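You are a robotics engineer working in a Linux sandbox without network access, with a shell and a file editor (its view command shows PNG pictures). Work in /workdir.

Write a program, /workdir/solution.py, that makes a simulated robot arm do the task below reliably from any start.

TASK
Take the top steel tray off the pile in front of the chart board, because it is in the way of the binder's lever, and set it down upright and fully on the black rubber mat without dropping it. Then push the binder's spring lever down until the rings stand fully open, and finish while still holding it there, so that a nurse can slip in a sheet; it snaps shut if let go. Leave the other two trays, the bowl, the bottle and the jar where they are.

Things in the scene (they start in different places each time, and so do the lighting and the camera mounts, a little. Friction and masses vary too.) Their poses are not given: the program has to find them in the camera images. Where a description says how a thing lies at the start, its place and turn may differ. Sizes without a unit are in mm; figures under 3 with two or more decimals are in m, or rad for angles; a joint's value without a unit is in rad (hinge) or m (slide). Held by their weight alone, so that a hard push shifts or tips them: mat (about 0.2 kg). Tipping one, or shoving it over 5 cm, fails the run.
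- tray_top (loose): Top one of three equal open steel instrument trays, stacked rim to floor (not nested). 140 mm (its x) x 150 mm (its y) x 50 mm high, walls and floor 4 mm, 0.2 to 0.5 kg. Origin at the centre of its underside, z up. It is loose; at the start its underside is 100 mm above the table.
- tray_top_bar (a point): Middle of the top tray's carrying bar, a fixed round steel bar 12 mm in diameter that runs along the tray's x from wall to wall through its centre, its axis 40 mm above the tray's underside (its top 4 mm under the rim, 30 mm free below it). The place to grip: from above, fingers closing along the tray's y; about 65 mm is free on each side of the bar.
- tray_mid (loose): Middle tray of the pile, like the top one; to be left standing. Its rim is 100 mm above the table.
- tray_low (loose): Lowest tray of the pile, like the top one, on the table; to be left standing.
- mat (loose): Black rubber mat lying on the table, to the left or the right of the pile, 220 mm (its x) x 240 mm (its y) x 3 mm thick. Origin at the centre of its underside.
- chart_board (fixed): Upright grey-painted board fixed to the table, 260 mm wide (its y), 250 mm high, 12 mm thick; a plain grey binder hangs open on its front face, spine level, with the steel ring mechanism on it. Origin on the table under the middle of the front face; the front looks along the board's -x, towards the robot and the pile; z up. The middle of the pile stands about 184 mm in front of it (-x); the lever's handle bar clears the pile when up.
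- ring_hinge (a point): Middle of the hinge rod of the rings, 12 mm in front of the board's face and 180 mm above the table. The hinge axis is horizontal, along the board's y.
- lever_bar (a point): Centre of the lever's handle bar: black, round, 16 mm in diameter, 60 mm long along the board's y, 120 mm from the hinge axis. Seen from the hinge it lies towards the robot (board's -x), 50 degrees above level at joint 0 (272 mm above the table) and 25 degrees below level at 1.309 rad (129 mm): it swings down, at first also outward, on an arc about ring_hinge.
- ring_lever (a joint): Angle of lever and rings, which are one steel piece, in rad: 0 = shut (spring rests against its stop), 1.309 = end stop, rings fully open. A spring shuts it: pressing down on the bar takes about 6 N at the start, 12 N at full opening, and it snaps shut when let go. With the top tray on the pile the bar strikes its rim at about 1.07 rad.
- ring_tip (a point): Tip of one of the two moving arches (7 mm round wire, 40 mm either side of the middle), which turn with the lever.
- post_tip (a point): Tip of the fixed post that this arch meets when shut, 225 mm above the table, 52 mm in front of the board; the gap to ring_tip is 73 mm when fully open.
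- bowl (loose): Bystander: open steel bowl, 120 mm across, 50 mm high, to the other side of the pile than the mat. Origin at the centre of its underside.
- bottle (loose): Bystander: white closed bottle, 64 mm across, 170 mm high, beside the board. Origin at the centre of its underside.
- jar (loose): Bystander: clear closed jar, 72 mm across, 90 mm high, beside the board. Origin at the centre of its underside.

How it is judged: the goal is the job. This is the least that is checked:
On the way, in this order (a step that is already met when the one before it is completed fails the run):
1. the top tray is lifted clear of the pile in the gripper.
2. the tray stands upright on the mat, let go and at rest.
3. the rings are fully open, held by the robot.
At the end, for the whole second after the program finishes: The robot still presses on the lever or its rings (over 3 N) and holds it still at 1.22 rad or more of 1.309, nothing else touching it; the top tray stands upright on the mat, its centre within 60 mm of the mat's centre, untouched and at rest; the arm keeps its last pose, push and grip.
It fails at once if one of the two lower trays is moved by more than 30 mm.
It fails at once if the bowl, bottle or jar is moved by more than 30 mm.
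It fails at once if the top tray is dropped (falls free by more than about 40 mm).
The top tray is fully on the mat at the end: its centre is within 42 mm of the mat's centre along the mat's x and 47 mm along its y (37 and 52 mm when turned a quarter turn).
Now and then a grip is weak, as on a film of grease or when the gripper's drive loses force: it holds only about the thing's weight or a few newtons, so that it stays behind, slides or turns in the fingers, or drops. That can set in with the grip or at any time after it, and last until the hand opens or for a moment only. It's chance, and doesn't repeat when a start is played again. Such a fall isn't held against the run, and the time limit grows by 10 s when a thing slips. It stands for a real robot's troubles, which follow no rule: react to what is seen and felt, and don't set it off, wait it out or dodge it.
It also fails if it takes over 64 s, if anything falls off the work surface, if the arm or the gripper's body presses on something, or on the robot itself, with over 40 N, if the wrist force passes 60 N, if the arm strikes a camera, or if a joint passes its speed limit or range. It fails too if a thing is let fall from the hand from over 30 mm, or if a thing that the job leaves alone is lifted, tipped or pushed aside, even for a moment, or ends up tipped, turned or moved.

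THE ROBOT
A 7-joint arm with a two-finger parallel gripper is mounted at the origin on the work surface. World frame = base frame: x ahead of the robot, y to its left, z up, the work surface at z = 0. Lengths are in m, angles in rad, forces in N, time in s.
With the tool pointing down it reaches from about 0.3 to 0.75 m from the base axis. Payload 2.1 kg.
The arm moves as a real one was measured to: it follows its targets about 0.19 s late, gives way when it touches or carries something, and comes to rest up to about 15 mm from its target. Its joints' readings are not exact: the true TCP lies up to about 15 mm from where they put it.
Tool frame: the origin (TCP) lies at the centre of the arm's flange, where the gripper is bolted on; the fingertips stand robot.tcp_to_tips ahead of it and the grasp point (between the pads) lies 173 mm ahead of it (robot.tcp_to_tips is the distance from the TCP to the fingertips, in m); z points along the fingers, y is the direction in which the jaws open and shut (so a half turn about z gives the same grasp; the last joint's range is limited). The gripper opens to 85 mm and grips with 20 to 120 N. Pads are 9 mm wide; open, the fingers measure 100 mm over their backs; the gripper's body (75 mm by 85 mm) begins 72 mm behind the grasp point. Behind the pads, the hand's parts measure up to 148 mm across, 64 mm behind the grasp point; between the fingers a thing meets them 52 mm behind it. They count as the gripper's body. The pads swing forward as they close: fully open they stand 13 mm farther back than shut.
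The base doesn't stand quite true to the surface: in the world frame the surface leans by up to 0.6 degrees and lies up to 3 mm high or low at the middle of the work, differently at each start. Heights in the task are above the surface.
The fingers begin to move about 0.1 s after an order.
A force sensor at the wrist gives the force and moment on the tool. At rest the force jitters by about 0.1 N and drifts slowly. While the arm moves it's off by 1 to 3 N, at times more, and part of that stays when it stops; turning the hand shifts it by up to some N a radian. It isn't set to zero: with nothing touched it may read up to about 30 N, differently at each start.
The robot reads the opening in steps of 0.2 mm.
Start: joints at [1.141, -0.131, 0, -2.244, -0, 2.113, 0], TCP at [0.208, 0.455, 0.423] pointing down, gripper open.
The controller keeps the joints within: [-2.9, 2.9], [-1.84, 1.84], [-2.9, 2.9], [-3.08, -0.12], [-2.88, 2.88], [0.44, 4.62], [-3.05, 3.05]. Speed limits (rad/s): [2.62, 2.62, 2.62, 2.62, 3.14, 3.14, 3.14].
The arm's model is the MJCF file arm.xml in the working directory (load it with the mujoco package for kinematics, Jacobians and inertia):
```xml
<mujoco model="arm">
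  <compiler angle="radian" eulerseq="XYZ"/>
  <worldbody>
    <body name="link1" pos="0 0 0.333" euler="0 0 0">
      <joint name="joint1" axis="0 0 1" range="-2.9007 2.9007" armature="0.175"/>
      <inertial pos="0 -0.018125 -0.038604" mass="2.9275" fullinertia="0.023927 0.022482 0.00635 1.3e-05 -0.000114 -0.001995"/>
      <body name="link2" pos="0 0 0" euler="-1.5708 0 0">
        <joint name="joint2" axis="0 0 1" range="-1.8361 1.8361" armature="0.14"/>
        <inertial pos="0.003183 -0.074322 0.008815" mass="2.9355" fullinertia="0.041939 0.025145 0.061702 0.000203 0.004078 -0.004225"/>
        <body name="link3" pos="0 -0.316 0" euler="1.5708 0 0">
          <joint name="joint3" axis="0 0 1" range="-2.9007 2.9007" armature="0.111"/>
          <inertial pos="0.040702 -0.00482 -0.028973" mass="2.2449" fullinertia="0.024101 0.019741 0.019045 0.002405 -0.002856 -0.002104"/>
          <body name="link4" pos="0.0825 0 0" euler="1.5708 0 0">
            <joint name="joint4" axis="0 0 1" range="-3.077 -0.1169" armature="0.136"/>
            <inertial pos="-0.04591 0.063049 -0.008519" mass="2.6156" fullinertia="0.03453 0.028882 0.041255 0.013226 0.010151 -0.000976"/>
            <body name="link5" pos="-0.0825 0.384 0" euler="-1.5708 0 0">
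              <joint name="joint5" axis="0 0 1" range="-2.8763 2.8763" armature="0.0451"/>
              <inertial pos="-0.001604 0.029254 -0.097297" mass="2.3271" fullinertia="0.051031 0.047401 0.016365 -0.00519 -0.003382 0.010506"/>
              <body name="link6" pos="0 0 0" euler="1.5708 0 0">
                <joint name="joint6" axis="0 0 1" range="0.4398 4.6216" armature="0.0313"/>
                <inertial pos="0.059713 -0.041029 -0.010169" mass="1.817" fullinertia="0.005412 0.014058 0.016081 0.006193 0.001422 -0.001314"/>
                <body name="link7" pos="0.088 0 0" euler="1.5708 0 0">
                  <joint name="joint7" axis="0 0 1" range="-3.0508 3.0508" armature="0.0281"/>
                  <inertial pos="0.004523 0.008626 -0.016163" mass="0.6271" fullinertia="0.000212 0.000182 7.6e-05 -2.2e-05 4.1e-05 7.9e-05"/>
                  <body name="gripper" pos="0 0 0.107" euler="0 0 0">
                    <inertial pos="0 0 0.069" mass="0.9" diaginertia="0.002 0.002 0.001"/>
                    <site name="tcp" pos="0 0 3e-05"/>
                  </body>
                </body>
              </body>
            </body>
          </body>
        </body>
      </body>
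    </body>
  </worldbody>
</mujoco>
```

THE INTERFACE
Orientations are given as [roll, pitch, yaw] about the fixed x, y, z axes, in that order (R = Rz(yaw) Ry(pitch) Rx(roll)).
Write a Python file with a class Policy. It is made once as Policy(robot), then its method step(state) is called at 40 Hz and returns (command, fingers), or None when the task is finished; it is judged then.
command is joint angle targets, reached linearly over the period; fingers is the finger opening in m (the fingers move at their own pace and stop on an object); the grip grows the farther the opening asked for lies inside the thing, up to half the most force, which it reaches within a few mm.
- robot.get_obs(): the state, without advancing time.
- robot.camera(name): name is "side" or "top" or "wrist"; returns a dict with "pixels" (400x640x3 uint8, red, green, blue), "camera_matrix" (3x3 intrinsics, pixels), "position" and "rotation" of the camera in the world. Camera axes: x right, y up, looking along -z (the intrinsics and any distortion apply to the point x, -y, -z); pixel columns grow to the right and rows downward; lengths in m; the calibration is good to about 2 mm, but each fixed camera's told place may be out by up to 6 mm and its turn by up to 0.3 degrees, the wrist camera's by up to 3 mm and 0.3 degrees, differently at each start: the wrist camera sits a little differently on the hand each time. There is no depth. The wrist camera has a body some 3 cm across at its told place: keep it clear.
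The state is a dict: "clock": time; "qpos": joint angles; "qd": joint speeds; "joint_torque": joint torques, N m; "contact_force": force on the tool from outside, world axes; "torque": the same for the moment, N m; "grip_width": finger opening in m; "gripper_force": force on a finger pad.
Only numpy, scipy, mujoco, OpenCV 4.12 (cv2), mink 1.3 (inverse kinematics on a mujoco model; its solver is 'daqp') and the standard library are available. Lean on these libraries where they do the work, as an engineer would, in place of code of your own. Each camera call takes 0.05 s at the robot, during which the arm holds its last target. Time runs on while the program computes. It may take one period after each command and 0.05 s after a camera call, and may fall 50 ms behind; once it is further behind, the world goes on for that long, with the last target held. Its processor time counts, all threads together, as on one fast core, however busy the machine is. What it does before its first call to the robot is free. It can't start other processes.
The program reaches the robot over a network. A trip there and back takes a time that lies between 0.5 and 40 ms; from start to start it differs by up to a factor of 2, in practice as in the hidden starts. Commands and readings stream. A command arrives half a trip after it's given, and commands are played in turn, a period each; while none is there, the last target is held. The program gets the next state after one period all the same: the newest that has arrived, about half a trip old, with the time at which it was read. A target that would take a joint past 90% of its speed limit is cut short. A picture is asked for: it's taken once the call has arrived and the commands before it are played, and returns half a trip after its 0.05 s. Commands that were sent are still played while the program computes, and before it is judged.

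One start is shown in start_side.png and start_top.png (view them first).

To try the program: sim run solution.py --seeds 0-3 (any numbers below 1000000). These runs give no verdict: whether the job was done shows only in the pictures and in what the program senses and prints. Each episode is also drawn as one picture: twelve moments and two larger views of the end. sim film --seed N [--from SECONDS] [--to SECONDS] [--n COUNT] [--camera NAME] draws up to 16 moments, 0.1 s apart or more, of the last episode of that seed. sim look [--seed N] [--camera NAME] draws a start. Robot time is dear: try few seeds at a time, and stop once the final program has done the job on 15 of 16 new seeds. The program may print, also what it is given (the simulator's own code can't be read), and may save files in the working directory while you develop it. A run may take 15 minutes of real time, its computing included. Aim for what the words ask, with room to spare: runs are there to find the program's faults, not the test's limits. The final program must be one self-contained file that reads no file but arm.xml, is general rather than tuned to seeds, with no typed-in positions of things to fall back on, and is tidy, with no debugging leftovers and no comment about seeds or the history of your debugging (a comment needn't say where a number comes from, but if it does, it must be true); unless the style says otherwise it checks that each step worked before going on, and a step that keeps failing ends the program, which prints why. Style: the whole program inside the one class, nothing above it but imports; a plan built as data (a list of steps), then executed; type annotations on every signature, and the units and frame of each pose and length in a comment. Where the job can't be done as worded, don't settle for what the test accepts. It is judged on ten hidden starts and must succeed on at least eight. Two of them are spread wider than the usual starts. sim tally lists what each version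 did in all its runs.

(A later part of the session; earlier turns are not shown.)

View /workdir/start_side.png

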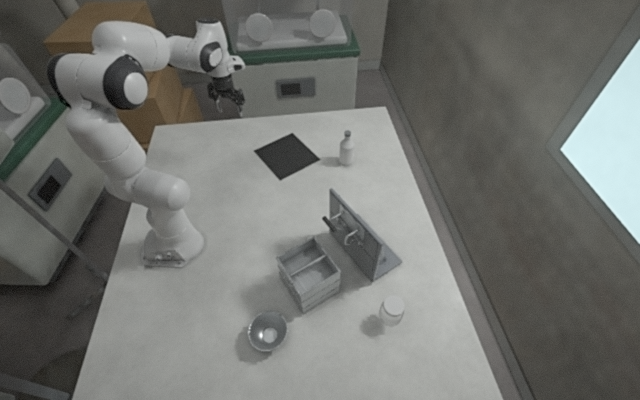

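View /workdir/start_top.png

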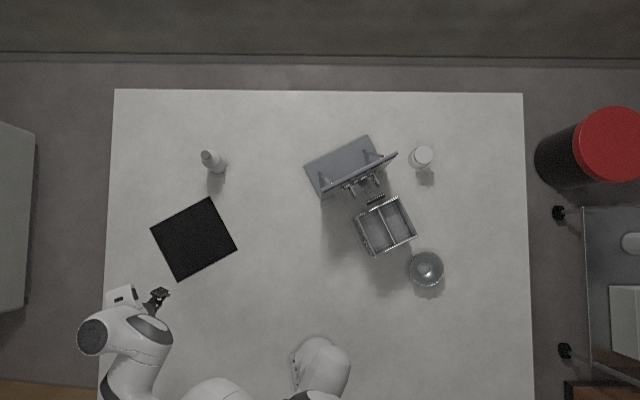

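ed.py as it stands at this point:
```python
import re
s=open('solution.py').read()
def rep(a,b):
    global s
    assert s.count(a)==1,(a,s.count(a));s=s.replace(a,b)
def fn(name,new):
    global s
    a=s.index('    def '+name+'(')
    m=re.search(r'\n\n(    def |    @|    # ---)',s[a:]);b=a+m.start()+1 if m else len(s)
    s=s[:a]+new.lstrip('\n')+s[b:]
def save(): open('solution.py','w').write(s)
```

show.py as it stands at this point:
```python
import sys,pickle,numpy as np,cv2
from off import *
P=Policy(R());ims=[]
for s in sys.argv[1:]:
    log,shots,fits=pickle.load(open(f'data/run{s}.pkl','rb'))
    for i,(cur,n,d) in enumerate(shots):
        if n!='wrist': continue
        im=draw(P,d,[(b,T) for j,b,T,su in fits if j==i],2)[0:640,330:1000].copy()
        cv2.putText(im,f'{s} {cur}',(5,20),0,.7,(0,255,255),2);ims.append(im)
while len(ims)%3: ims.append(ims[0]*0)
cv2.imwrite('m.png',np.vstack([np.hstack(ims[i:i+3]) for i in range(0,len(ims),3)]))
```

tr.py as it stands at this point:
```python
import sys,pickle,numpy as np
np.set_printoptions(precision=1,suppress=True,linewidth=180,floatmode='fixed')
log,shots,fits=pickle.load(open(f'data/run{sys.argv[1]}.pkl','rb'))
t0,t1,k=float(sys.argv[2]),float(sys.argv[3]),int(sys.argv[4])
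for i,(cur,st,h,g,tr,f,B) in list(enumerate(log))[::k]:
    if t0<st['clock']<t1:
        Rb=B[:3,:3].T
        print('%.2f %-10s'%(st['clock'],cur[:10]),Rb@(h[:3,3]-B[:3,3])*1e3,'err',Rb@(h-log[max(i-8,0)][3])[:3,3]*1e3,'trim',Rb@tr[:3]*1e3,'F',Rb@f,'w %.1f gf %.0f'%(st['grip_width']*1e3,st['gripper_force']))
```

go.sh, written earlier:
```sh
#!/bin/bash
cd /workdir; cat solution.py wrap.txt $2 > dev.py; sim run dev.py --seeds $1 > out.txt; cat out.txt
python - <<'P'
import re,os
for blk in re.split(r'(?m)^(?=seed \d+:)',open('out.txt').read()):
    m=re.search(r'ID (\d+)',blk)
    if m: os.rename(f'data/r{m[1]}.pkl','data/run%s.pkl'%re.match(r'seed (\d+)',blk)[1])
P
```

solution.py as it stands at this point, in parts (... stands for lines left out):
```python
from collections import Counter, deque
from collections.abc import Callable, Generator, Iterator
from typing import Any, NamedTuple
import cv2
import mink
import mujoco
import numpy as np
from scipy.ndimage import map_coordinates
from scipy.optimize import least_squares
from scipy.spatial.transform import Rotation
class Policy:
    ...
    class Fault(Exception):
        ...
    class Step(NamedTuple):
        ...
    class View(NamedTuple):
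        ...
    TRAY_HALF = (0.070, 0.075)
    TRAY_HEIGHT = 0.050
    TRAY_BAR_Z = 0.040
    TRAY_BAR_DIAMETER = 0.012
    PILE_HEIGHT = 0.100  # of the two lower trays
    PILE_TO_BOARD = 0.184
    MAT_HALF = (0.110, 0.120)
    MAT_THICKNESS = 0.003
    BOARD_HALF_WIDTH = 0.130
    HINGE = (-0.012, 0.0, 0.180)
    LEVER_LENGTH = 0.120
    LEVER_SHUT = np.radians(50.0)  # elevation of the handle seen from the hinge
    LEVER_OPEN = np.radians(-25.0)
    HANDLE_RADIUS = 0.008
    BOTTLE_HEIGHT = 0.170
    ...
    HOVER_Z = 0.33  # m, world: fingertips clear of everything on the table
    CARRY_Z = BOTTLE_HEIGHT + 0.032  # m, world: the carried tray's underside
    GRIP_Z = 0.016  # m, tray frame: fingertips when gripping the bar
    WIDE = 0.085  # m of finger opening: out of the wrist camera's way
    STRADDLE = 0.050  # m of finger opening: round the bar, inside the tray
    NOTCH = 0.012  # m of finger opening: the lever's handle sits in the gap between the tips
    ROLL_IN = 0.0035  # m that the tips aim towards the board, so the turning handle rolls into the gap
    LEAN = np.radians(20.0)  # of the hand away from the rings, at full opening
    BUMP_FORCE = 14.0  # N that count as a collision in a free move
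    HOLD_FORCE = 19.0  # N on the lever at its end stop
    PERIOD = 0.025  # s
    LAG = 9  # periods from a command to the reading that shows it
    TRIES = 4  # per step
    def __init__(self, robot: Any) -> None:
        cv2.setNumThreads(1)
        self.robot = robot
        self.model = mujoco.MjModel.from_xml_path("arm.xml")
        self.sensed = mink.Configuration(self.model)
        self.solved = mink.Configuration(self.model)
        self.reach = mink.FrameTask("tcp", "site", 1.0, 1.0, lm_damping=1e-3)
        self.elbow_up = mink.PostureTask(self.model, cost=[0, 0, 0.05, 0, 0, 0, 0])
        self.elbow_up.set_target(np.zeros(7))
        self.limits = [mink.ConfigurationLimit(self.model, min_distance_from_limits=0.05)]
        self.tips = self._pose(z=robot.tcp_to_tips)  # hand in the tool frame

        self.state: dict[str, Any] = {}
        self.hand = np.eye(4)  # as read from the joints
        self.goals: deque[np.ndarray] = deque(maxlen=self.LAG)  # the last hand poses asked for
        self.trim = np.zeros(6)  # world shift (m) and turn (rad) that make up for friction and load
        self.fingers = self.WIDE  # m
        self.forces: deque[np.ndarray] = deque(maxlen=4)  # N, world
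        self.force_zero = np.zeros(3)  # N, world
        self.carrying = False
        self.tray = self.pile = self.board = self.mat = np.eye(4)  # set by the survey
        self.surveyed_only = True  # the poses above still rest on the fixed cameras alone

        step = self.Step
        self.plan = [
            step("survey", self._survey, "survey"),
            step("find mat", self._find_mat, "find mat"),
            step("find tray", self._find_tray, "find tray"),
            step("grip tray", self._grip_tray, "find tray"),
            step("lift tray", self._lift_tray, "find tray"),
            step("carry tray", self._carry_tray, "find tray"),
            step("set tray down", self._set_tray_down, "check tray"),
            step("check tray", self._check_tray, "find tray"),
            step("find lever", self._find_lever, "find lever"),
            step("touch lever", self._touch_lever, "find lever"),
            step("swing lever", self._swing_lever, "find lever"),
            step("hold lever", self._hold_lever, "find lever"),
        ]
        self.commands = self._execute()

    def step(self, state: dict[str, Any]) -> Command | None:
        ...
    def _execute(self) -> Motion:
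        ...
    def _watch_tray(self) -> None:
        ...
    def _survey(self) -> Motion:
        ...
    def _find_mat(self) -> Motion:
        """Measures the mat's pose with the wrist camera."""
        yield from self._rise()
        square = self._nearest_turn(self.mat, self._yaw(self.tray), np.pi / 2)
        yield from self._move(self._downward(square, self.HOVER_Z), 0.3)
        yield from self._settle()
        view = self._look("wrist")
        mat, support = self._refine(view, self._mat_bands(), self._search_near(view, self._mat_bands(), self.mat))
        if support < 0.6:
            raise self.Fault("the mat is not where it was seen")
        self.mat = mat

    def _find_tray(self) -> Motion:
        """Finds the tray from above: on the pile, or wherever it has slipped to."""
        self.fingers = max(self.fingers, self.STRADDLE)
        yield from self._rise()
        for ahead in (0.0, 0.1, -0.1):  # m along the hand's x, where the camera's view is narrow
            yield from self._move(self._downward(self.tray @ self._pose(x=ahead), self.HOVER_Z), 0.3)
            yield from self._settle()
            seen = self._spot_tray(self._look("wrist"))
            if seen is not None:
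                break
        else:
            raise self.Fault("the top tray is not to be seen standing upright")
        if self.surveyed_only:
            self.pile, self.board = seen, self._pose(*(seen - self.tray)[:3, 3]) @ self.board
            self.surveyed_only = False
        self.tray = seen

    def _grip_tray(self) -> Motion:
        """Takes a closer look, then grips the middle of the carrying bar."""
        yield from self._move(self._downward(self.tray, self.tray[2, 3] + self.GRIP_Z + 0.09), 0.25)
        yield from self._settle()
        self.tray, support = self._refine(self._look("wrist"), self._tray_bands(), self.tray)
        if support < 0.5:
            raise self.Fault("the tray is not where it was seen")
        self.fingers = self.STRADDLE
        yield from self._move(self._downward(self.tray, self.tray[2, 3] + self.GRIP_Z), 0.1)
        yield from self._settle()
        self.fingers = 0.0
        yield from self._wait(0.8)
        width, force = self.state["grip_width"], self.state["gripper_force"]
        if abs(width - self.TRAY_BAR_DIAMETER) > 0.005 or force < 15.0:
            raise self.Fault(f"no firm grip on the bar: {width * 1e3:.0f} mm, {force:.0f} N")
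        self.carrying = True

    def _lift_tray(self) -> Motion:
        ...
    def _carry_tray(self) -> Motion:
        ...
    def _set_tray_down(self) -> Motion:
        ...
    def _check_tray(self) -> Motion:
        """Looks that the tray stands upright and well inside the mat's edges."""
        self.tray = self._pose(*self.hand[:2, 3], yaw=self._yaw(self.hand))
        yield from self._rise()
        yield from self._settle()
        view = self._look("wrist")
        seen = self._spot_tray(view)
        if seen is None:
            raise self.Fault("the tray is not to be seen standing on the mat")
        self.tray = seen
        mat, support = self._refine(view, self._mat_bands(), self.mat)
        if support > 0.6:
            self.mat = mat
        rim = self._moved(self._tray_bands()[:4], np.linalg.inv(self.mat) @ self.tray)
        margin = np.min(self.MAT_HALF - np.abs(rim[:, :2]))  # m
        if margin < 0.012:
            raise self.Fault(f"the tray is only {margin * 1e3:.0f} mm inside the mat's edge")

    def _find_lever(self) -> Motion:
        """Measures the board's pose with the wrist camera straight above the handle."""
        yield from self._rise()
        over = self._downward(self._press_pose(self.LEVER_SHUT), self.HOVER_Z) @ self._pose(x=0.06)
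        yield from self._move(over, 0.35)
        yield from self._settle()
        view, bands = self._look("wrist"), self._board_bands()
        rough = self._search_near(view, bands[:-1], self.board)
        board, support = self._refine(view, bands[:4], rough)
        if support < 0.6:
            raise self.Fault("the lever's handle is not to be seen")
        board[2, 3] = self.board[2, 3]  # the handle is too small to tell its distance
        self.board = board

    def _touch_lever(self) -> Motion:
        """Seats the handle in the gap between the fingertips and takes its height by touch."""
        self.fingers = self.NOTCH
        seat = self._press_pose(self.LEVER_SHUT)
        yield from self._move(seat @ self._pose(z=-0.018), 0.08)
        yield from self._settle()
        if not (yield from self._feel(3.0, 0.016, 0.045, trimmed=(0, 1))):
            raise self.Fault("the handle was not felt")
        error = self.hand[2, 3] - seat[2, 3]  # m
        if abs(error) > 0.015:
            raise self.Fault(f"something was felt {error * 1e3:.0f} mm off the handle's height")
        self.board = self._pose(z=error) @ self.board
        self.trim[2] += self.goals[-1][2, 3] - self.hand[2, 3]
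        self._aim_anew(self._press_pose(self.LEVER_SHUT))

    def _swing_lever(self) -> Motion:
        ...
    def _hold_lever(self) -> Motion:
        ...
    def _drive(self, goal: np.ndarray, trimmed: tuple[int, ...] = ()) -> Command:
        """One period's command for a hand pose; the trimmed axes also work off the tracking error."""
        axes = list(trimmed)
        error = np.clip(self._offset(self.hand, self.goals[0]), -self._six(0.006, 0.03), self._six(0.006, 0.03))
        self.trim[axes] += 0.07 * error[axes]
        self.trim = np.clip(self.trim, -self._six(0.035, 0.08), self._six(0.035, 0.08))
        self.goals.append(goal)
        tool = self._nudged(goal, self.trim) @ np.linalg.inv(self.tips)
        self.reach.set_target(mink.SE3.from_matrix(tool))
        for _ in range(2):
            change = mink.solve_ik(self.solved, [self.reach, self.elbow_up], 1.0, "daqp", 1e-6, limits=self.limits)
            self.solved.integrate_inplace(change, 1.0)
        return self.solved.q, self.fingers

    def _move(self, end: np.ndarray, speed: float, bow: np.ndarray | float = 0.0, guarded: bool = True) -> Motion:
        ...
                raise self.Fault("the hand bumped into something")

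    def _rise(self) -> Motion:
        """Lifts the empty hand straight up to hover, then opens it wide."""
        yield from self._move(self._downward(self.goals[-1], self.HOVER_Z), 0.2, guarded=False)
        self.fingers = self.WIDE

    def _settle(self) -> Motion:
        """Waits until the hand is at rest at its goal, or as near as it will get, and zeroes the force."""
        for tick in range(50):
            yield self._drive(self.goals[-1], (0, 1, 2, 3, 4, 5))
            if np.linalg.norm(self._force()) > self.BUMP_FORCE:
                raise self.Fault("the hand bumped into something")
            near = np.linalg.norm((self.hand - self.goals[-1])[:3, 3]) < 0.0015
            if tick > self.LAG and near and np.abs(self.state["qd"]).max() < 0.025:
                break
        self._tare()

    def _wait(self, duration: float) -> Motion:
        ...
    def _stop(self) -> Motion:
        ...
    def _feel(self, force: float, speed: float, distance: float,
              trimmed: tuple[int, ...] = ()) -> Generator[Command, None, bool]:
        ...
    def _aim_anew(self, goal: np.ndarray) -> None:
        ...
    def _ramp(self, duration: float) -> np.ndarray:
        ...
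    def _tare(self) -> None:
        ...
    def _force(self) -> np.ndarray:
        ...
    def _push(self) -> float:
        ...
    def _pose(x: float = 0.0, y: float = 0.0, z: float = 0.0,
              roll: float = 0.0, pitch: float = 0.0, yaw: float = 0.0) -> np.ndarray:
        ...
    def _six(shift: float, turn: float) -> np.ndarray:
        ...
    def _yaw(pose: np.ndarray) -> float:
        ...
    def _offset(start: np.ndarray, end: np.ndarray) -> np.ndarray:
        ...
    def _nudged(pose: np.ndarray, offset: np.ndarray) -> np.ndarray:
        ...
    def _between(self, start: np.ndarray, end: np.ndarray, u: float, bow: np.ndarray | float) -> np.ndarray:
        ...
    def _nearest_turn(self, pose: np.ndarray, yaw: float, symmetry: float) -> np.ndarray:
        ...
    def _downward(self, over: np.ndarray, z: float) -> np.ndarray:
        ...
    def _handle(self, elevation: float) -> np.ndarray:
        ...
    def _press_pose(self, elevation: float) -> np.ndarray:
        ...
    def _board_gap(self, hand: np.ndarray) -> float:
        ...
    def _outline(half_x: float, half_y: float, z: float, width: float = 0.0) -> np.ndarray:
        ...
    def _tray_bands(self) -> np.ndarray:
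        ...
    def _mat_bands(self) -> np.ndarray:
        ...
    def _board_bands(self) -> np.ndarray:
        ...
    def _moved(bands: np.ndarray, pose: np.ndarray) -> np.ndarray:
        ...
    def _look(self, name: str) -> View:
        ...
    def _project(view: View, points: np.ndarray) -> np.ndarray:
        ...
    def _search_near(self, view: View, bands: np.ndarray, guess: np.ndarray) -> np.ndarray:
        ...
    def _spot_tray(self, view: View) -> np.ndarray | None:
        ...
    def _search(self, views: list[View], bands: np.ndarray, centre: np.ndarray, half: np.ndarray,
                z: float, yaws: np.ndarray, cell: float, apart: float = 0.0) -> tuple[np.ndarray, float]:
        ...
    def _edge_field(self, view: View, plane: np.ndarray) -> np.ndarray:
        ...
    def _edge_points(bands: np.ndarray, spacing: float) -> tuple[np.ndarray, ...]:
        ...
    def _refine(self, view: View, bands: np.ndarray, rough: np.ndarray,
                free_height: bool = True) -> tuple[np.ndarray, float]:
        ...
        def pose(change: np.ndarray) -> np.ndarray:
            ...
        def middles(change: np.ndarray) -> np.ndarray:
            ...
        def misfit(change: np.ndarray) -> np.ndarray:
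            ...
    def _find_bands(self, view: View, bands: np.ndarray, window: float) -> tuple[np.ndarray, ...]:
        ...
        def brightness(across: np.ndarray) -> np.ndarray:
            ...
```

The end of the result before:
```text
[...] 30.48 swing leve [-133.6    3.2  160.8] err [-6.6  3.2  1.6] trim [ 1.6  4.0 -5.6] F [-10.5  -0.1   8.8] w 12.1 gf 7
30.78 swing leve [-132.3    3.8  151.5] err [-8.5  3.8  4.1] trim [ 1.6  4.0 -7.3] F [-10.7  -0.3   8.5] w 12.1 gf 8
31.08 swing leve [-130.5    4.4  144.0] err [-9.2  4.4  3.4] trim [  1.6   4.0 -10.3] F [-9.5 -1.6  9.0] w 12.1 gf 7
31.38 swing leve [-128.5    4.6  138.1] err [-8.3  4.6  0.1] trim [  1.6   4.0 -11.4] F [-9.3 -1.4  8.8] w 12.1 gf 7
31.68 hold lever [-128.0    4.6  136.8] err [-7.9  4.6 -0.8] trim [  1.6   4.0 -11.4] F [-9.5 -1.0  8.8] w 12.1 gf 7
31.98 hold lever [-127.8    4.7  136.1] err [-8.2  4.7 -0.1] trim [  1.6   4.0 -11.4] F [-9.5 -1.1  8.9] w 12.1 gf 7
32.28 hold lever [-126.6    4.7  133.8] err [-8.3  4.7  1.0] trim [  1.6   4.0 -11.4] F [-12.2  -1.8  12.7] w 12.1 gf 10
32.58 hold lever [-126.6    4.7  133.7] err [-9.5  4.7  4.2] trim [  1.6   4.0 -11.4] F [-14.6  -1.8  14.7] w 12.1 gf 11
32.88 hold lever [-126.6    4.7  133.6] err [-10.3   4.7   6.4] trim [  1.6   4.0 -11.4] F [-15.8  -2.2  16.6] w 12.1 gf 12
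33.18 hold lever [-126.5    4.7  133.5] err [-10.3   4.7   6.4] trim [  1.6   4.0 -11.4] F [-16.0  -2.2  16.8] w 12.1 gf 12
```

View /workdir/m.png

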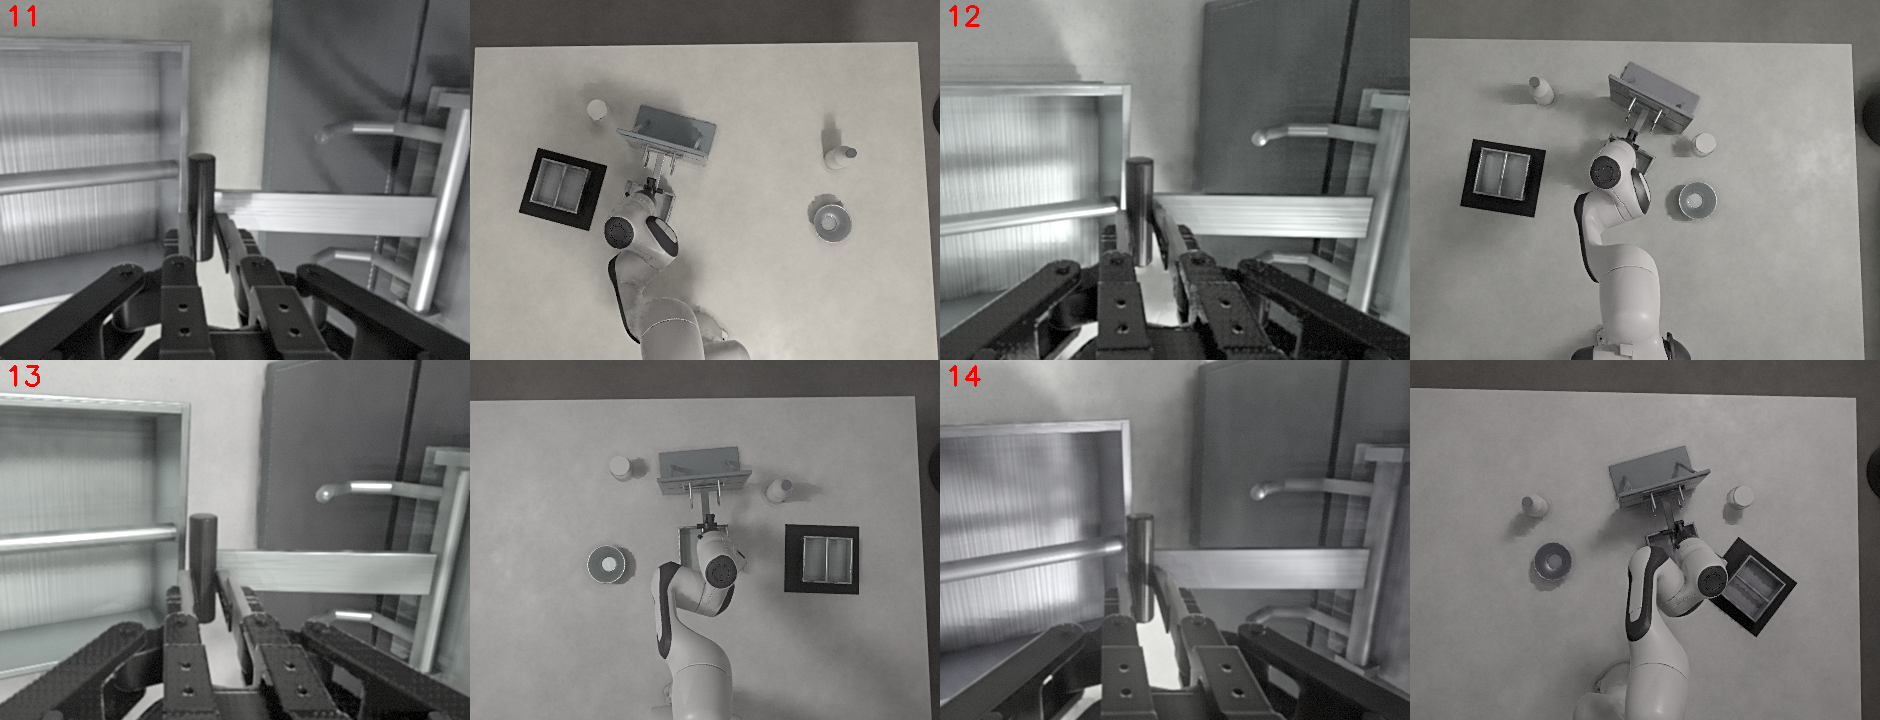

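```bash
cd /workdir; python - <<'E'
from ed import *
fn('_search_near','''
    def _search_near(self, view: View, bands: np.ndarray, guess: np.ndarray, within: float) -> np.ndarray:
        """Best level pose of a thing within a distance (m) and a few degrees of a guess."""
        yaws = self._yaw(guess) + np.radians(np.arange(-12, 13, 2))
        return self._search([view], bands, guess[:2, 3], np.full(2, within), guess[2, 3], yaws, within / 25)[0]
''')
rep("bands[:-1], self.board)","bands[:-1], self.board, 0.04)")
rep("""        view = self._look("wrist")
        mat, support = self._refine(view, self._mat_bands(), self._search_near(view, self._mat_bands(), self.mat))
""","""        view, bands = self._look("wrist"), self._mat_bands()
        mat, support = self._refine(view, bands, self._search_near(view, bands, self.mat, 0.08))
""")
rep("""        square = self._nearest_turn(self.mat, self._yaw(self.tray), np.pi / 2)
        yield from self._move(self._downward(square, self.HOVER_Z), 0.3)
        yield from self._settle()
""","""        yield from self._hover(self._nearest_turn(self.mat, self._yaw(self.tray), np.pi / 2))
""")
rep("""            yield from self._move(self._downward(self.tray @ self._pose(x=ahead), self.HOVER_Z), 0.3)
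            yield from self._settle()
""","""            yield from self._hover(self.tray @ self._pose(x=ahead))
""")
rep("""        over = self._downward(self._press_pose(self.LEVER_SHUT), self.HOVER_Z) @ self._pose(x=0.06)
        yield from self._move(over, 0.35)
        yield from self._settle()
""","""        yield from self._hover(self._press_pose(self.LEVER_SHUT) @ self._pose(x=0.06))
""")
rep('''    def _settle(''','''    def _hover(self, over: np.ndarray) -> Motion:
        """Travels at hover height to the place and yaw of a pose, swinging wide of the robot's base."""
        end = self._downward(over, self.HOVER_Z)
        middle = (end + self.goals[-1])[:3, 3] * [0.5, 0.5, 0.0]
        yield from self._move(end, 0.3, middle * max(0.38 / np.linalg.norm(middle) - 1.0, 0.0))
        yield from self._settle(0.005)

    def _settle(''')
rep("def _settle(self) -> Motion:","def _settle(self, tolerance: float = 0.0015) -> Motion:")
rep('"""Waits until the hand is at rest at its goal, or as near as it will get, and zeroes the force."""','"""Waits a short while for the hand to rest within a tolerance (m) of its goal, and zeroes the force."""')
rep("[:3, 3]) < 0.0015","[:3, 3]) < tolerance")
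rep("""        yield from self._rise()
        yield from self._settle()
""","""        yield from self._rise()
        yield from self._settle(0.02)
""")
rep("""+ 0.09), 0.25)
        yield from self._settle()""","""+ 0.09), 0.2)
        yield from self._settle(0.005)""")
rep("0.07 * error","0.045 * error")
rep("""seat @ self._pose(z=-0.018), 0.08)
        yield from self._settle()
        if not (yield from self._feel(3.0, 0.016, 0.045,""","""seat @ self._pose(z=-0.03), 0.07)
        yield from self._settle(0.005)
        if not (yield from self._feel(3.0, 0.016, 0.055,""")
save()
E
cat > drop.txt <<'E'

Logged=Policy
class Policy(Logged):
    n=0;done=False
    def step(s,st):
        c=super().step(st)
        if c is None: return c
        if not s.done and s.cur=='carry tray':
            key=round(s.pile[1,3]*100)
            d=np.linalg.norm((s.hand-s.pile)[:2,3])
            if d>DIST(s) or s.n:
                s.n+=1
                if s.n==1: print('INJECT at',d,st['clock'])
                if s.n<7: return c[0],0.022
                s.done=True
        return c
def DIST(s):
    y=s.mat[1,3]
    return 0.015 if y<-0.35 else 0.16 if y>0.4 else 0.28 if y>0 else 0.05
E
./go.sh 5,6,9 drop.txt
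```

```text
seed 5: ran (41.37 s, 3.07 s of it while the program computed)
  peaks (forces smoothed over 0.04 s; joint_speed as a share of its limit): {'wrist_N': 21.91, 'joint_speed': 0.46}
  printed:
       fit 4 [412.4 412.1   0. ] -16.2 sup 1.00
    0.1 survey [ 1.  -5.4 -1.1] w 85.4 gf 0
       fit 4 [427.3 412.1   3.2] -15.8 sup 1.00
    5.0 find mat [0. 0. 0.] w 85.0 gf 0
       fit 5 [446.6 -30.3 106. ] -7.0 sup 0.90
    7.8 find tray [0. 0. 0.] w 85.0 gf 0
       fit 5 [445.9 -26.7 103.5] -6.7 sup 0.86
    11.5 grip tray [-0.1 -0.3 -0.1] w 8.7 gf 59
    12.3 lift tray [ 0.1  1.2 -0.9] w 8.7 gf 59
    INJECT at 0.16505124096894178 13.3
    13.7 s: 'carry tray' failed: the tray slipped out of the fingers
       fit 5 [465.2 151.7   0.1] -6.7 sup 0.86
    15.1 find tray [0. 0. 0.] w 85.0 gf 0
       fit 5 [462.4 152.5   2.2] -5.8 sup 0.66
    19.3 grip tray [-0.6  0.3 -0.2] w 8.9 gf 59
    20.9 lift tray [-0.  -0.  -2.5] w 8.9 gf 58
    21.9 carry tray [0.6 3.2 0.1] w 8.9 gf 58
    25.4 set tray down [0.6 0.  3.7] w 50.0 gf 0
       fit 5 [423.5 408.6  18.2] -15.9 sup 0.97
       fit 4 [430.9 398.7   2.8] -15.9 sup 1.00
       on mat [-10.   7.  15.]
    27.4 check tray [0. 0. 0.] w 85.0 gf 0
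       fit 4 [637.2 -43.1   0.7] -5.2 sup 1.00
    30.2 find lever [0. 0. 0.] w 85.0 gf 0
       board z 3.5
    34.0 touch lever [-0.5  0.2  3.1] w 12.1 gf 1
    38.0 swing lever [-7.9  2.9  9.6] w 12.1 gf 7
    40.1 hold lever [-13.9   3.1  17.1] w 12.1 gf 11
    Done: the tray is on the mat and the rings are held open.
    end [-5.7  4.2  2.4]
    ID 3881667
seed 6: ran (31.7 s, 2.77 s of it while the program computed)
  peaks (forces smoothed over 0.04 s; joint_speed as a share of its limit): {'wrist_N': 23.29, 'joint_speed': 0.54}
  printed:
       fit 4 [375.6 331.5   0. ] -12.9 sup 1.00
    0.1 survey [-2.4  6.1  0.7] w 85.4 gf 0
       fit 4 [396.2 333.4   6.4] -12.8 sup 1.00
    5.0 find mat [0. 0. 0.] w 85.0 gf 0
       fit 5 [431.7  43.6 104.4] -0.3 sup 1.00
    7.3 find tray [0. 0. 0.] w 85.0 gf 0
       fit 5 [428.3  43.3 110.8] -0.0 sup 0.79
    10.5 grip tray [-0.1 -0.2  0.3] w 8.5 gf 59
    11.3 lift tray [ 0.1 -0.4 -2.4] w 8.5 gf 59
    12.5 carry tray [-0.6  2.6 -1.6] w 8.5 gf 59
    15.5 set tray down [0.3 0.4 4.9] w 50.0 gf 0
       fit 5 [400.6 327.1  22.4] -12.3 sup 1.00
       fit 4 [396.1 332.8   5.8] -12.7 sup 1.00
       on mat [ 6. -5. 17.]
    17.5 check tray [0. 0. 0.] w 85.0 gf 0
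       fit 4 [607.8  35.5   5.3] 0.3 sup 1.00
    20.2 find lever [0. 0. 0.] w 85.0 gf 0
       board z 6.7
    24.4 touch lever [-0.8 -0.3  3.6] w 12.1 gf 2
    28.4 swing lever [-8.1  0.8  9.2] w 12.1 gf 6
    30.4 hold lever [-15.    0.5  17.8] w 12.1 gf 11
    Done: the tray is on the mat and the rings are held open.
    end [-5.1  5.1  1.4]
    ID 4251836
seed 9: ran (42.58 s, 3.27 s of it while the program computed)
  peaks (forces smoothed over 0.04 s; joint_speed as a share of its limit): {'wrist_N': 21.7, 'joint_speed': 0.69}
  printed:
       fit 4 [ 367.1 -405.4    0. ] 7.4 sup 1.00
    0.1 survey [-2.4 -1.6 -3.4] w 85.4 gf 0
       fit 4 [ 357.8 -423.8    3.2] 7.8 sup 1.00
    6.3 find mat [0. 0. 0.] w 85.0 gf 0
       fit 5 [533.8  44.2 106.4] -2.9 sup 0.93
    8.7 find tray [0. 0. 0.] w 85.0 gf 0
       fit 5 [532.6  46.9 105.2] -2.8 sup 0.93
    12.6 grip tray [ 0.3  0.1 -1.1] w 8.7 gf 59
    13.3 lift tray [ 0.1 -0.9 -0.3] w 8.7 gf 58
    INJECT at 0.016100955633000933 13.875
    14.3 s: 'carry tray' failed: the tray slipped out of the fingers
       fit 5 [515.7  16.4  84.9] -1.3 sup 0.76
       fit 5 [ 463.9 -148.3    7.6] 4.3 sup 0.97
    15.6 find tray [0. 0. 0.] w 85.0 gf 0
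       fit 5 [ 460.5 -142.7    5.6] 5.0 sup 0.90
    20.0 grip tray [ 0.1  0.3 -0.6] w 8.7 gf 59
    21.5 lift tray [-0.4  0.1 -3.1] w 8.7 gf 59
    22.7 carry tray [-0.5 -1.7 -1.1] w 8.7 gf 59
    25.8 set tray down [ 0.  -0.3  4.5] w 50.0 gf 0
       fit 5 [ 353.4 -425.3   14.3] 6.9 sup 1.00
       fit 4 [ 357.2 -423.7    2.8] 7.7 sup 1.00
       on mat [-4. -1. 12.]
    27.8 check tray [0. 0. 0.] w 85.0 gf 0
       fit 4 [714.   13.6   2.8] -5.5 sup 0.88
    31.1 find lever [0. 0. 0.] w 85.0 gf 0
       board z 3.8
    34.6 touch lever [-1.1 -0.3  3.7] w 12.1 gf 2
    38.6 swing lever [-8.7  0.8  8.6] w 12.1 gf 7
    41.3 hold lever [-14.3   2.8  16.5] w 12.1 gf 11
    Done: the tray is on the mat and the rings are held open.
    end [-4.1  6.2  1.7]
    ID 3979229
seed 5 drawn, picture: /workdir/pics/film_29_5.png
seed 6 drawn, picture: /workdir/pics/film_29_6.png
seed 9 drawn, picture: /workdir/pics/film_29_9.png
3 run
```

```bash
cd /workdir; sim film --seed 9 --from 13.6 --to 15.1 --n 12 --camera side; python show.py 5 9; python tr.py 9 13.5 14.8 3; python tr.py 9 31 35 10;  python tr.py 6 20 24.6 10
```

View /workdir/m.png

```text
picture: /workdir/pics/part_1_9.png
13.55 carry tray [-188.4    1.8  212.1] err [ 5.6  1.8 -2.8] trim [-2.2 -0.3  2.3] F [-0.5  1.1 -2.2] w 8.7 gf 58
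13.62 carry tray [-189.2    1.4  211.1] err [ 4.9  2.0 -3.7] trim [-2.9 -0.5  2.7] F [-0.2  1.4 -2.9] w 8.7 gf 58
13.70 carry tray [-190.2   -0.0  209.9] err [ 4.6  2.9 -5.0] trim [-3.5 -0.8  3.4] F [-0.1  1.5 -2.9] w 8.7 gf 58
13.78 carry tray [-191.2   -3.3  208.5] err [ 5.0  4.6 -6.4] trim [-3.3 -0.8  3.3] F [-0.1  2.1 -2.9] w 8.7 gf 58
13.85 carry tray [-192.5  -10.1  207.2] err [ 6.0  6.4 -7.7] trim [-2.9 -0.7  2.8] F [ 0.1  2.5 -3.0] w 8.7 gf 58
13.93 carry tray [-194.6  -21.1  206.4] err [ 7.4  7.6 -8.5] trim [-2.4 -0.6  2.4] F [ 0.1  2.3 -2.8] w 8.7 gf 58
14.00 carry tray [-197.5  -36.9  205.9] err [ 8.9  8.0 -9.0] trim [-2.1 -0.5  2.0] F [ 0.2  2.4 -2.4] w 10.2 gf 25
14.07 carry tray [-200.8  -57.4  206.8] err [11.3  7.7 -8.0] trim [-1.8 -0.4  1.8] F [-0.7  2.9  0.6] w 20.6 gf 0
14.15 carry tray [-204.5  -82.2  209.7] err [14.2  6.7 -5.1] trim [-1.5 -0.4  1.5] F [-0.6  3.1  2.1] w 20.6 gf 0
14.22 carry tray [-210.1 -110.8  212.5] err [16.1  5.2 -2.4] trim [-1.3 -0.3  1.3] F [-0.5  1.6  2.4] w 9.8 gf 0
14.30 carry tray [-217.8 -142.3  214.3] err [16.6  3.6 -0.5] trim [-1.3 -0.3  1.2] F [-1.1  1.9  1.3] w 0.4 gf 0
14.38 carry tray [-227.2 -174.9  215.3] err [16.2  3.0  0.5] trim [-1.3 -0.3  1.2] F [-0.1  0.8  1.5] w 0.0 gf 0
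14.45 carry tray [-231.2 -191.5  216.3] err [21.4 19.8  1.5] trim [-1.3 -0.3  1.2] F [-1.9 -6.8  1.3] w 0.0 gf 0
14.53 find tray  [-227.5 -179.9  216.8] err [-12.5 -48.4   3.0] trim [-1.3 -0.3  1.2] F [0.0 0.0 0.0] w 0.0 gf 0
14.60 find tray  [-222.6 -157.6  216.8] err [ -7.6 -26.1   3.1] trim [-1.3 -0.3  1.2] F [2.6 5.0 0.5] w 0.0 gf 0
14.68 find tray  [-219.4 -138.4  216.6] err [-4.4 -6.9  2.8] trim [-1.3 -0.3  1.2] F [1.8 7.3 0.8] w 4.7 gf 0
14.75 find tray  [-217.4 -127.9  217.4] err [-2.4  3.6  2.8] trim [-1.1 -0.3  1.1] F [ 0.9  8.0 -0.1] w 15.9 gf 0
31.37 touch leve [-81.3 -45.6 324.0] err [ 1.1 -1.5  0.4] trim [-0.4  0.2  1.5] F [-0.2 -0.1 -0.1] w 80.3 gf 0
31.62 touch leve [-81.9 -37.3 322.4] err [ 1.3 -3.3  2.0] trim [-0.9  0.6  1.2] F [ 0.2 -0.7 -0.3] w 42.8 gf 0
31.87 touch leve [-84.8  -7.6 315.6] err [ 0.4 -2.1  4.3] trim [-1.1  0.9 -0.1] F [-0.9  0.3 -0.1] w 12.1 gf 0
32.12 touch leve [-86.8   2.8 311.3] err [-1.2  2.8  1.8] trim [-0.9 -0.1 -1.3] F [ 0.1  0.3 -0.2] w 12.1 gf 0
32.37 touch leve [-87.0   0.1 310.2] err [-1.4  0.1  1.1] trim [-0.3 -0.6 -1.3] F [-0.2 -0.4  0.2] w 12.1 gf 0
32.62 touch leve [-87.0  -0.1 307.0] err [-1.4 -0.1  1.9] trim [ 0.3 -0.6 -1.3] F [-0.5 -0.1  0.4] w 12.1 gf 0
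32.87 touch leve [-87.0  -0.1 303.3] err [-1.4 -0.1  2.2] trim [ 1.0 -0.5 -1.3] F [ 0.3 -0.5  0.3] w 12.1 gf 0
33.12 touch leve [-86.8  -0.1 299.6] err [-1.1 -0.1  2.5] trim [ 1.5 -0.5 -1.3] F [-0.0 -0.5  0.2] w 12.1 gf 0
33.37 touch leve [-86.2  -0.0 295.6] err [-0.6 -0.0  2.4] trim [ 1.9 -0.4 -1.3] F [-0.0 -0.6  0.3] w 12.1 gf 0
33.62 touch leve [-85.8   0.1 291.5] err [-0.1  0.1  2.4] trim [ 2.1 -0.5 -1.3] F [-0.2 -0.1  0.1] w 12.1 gf 0
33.87 touch leve [-85.6   0.1 287.6] err [0.0 0.1 2.4] trim [ 2.1 -0.5 -1.3] F [-0.2 -0.5  0.9] w 12.1 gf 0
34.12 touch leve [-85.6   0.0 283.6] err [0.1 0.0 2.5] trim [ 2.0 -0.5 -1.3] F [-0.3 -0.5  0.5] w 12.1 gf 0
34.37 touch leve [-85.6   0.0 279.6] err [0.1 0.0 2.5] trim [ 2.0 -0.5 -1.3] F [ 0.1 -0.6  0.2] w 12.1 gf 0
34.62 swing leve [-85.5   0.0 279.5] err [0.1 0.0 3.8] trim [ 2.0 -0.5 -7.9] F [-1.1 -0.4  3.7] w 12.1 gf 2
34.87 swing leve [-85.5   0.0 279.5] err [ 0.1  0.0 -0.0] trim [ 2.0 -0.5 -7.9] F [-1.1 -0.4  3.5] w 12.1 gf 2
20.04 find lever [-85.5 -59.4 323.9] err [ 0.1  0.6 -1.7] trim [2.8 3.1 1.0] F [-0.3 -0.1  0.6] w 85.0 gf 0
20.44 touch leve [-76.1 -49.5 325.6] err [1.8 2.0 0.0] trim [2.2 2.3 1.3] F [-0.2 -0.2 -0.1] w 85.0 gf 0
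20.69 touch leve [-76.0 -48.8 325.5] err [2.3 0.0 0.8] trim [1.4 1.5 1.3] F [-0.4 -0.6 -0.4] w 54.1 gf 0
20.94 touch leve [-77.9 -29.9 321.9] err [ 4.1 -5.7  4.8] trim [0.2 1.8 0.3] F [-0.1 -0.8  0.6] w 16.5 gf 0
21.19 touch leve [-84.3  -2.2 312.7] err [ 1.1 -0.5  2.6] trim [-0.8  2.3 -1.2] F [-0.4  0.2 -0.6] w 12.1 gf 0
21.44 touch leve [-84.7   1.4 309.0] err [ 1.0  1.4 -0.5] trim [-1.1  1.7 -1.4] F [ 0.1 -0.2 -0.1] w 12.1 gf 0
21.69 touch leve [-83.4   1.4 307.9] err [ 2.3  1.4 -1.6] trim [-1.8  1.0 -0.9] F [-0.0 -0.1 -0.1] w 12.1 gf 0
21.94 touch leve [-83.9   0.8 308.4] err [ 1.7  0.8 -1.1] trim [-2.8  0.6 -0.3] F [-0.0 -0.0  0.0] w 12.1 gf 0
22.19 touch leve [-85.1   0.3 309.4] err [ 0.5  0.3 -0.1] trim [-3.3  0.3 -0.0] F [0.0 0.0 0.0] w 12.1 gf 0
22.44 touch leve [-85.7   0.1 309.1] err [-0.0  0.1  0.4] trim [-3.3  0.3 -0.0] F [ 0.0 -0.0 -0.0] w 12.1 gf 0
22.69 touch leve [-86.0   0.0 305.4] err [-0.4  0.0  0.6] trim [-3.2  0.3 -0.0] F [ 0.0  0.3 -0.5] w 12.1 gf 0
22.94 touch leve [-86.4   0.0 301.5] err [-0.7  0.0  0.8] trim [-3.0  0.3 -0.0] F [ 0.1  0.3 -0.0] w 12.1 gf 0
23.19 touch leve [-86.6  -0.0 297.9] err [-1.0 -0.0  1.2] trim [-2.6  0.3 -0.0] F [-0.0 -0.3 -0.2] w 12.1 gf 0
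23.44 touch leve [-86.9  -0.0 294.4] err [-1.3 -0.0  1.7] trim [-2.1  0.3 -0.0] F [-0.2 -0.1 -0.0] w 12.1 gf 0
23.69 touch leve [-87.1  -0.1 291.0] err [-1.5 -0.1  2.3] trim [-1.4  0.3 -0.0] F [ 0.2 -0.3  0.2] w 12.1 gf 0
23.94 touch leve [-87.3  -0.1 287.7] err [-1.7 -0.1  3.0] trim [-0.7  0.3 -0.0] F [ 0.2  0.1 -0.0] w 12.1 gf 0
24.19 touch leve [-87.5  -0.1 284.4] err [-1.9 -0.1  3.7] trim [ 0.1  0.4 -0.0] F [ 0.3 -0.3  0.1] w 12.1 gf 0
24.44 swing leve [-87.2  -0.1 279.5] err [-1.6 -0.1  5.0] trim [ 0.8  0.4 -7.9] F [-0.8 -0.3  3.6] w 12.1 gf 2
```

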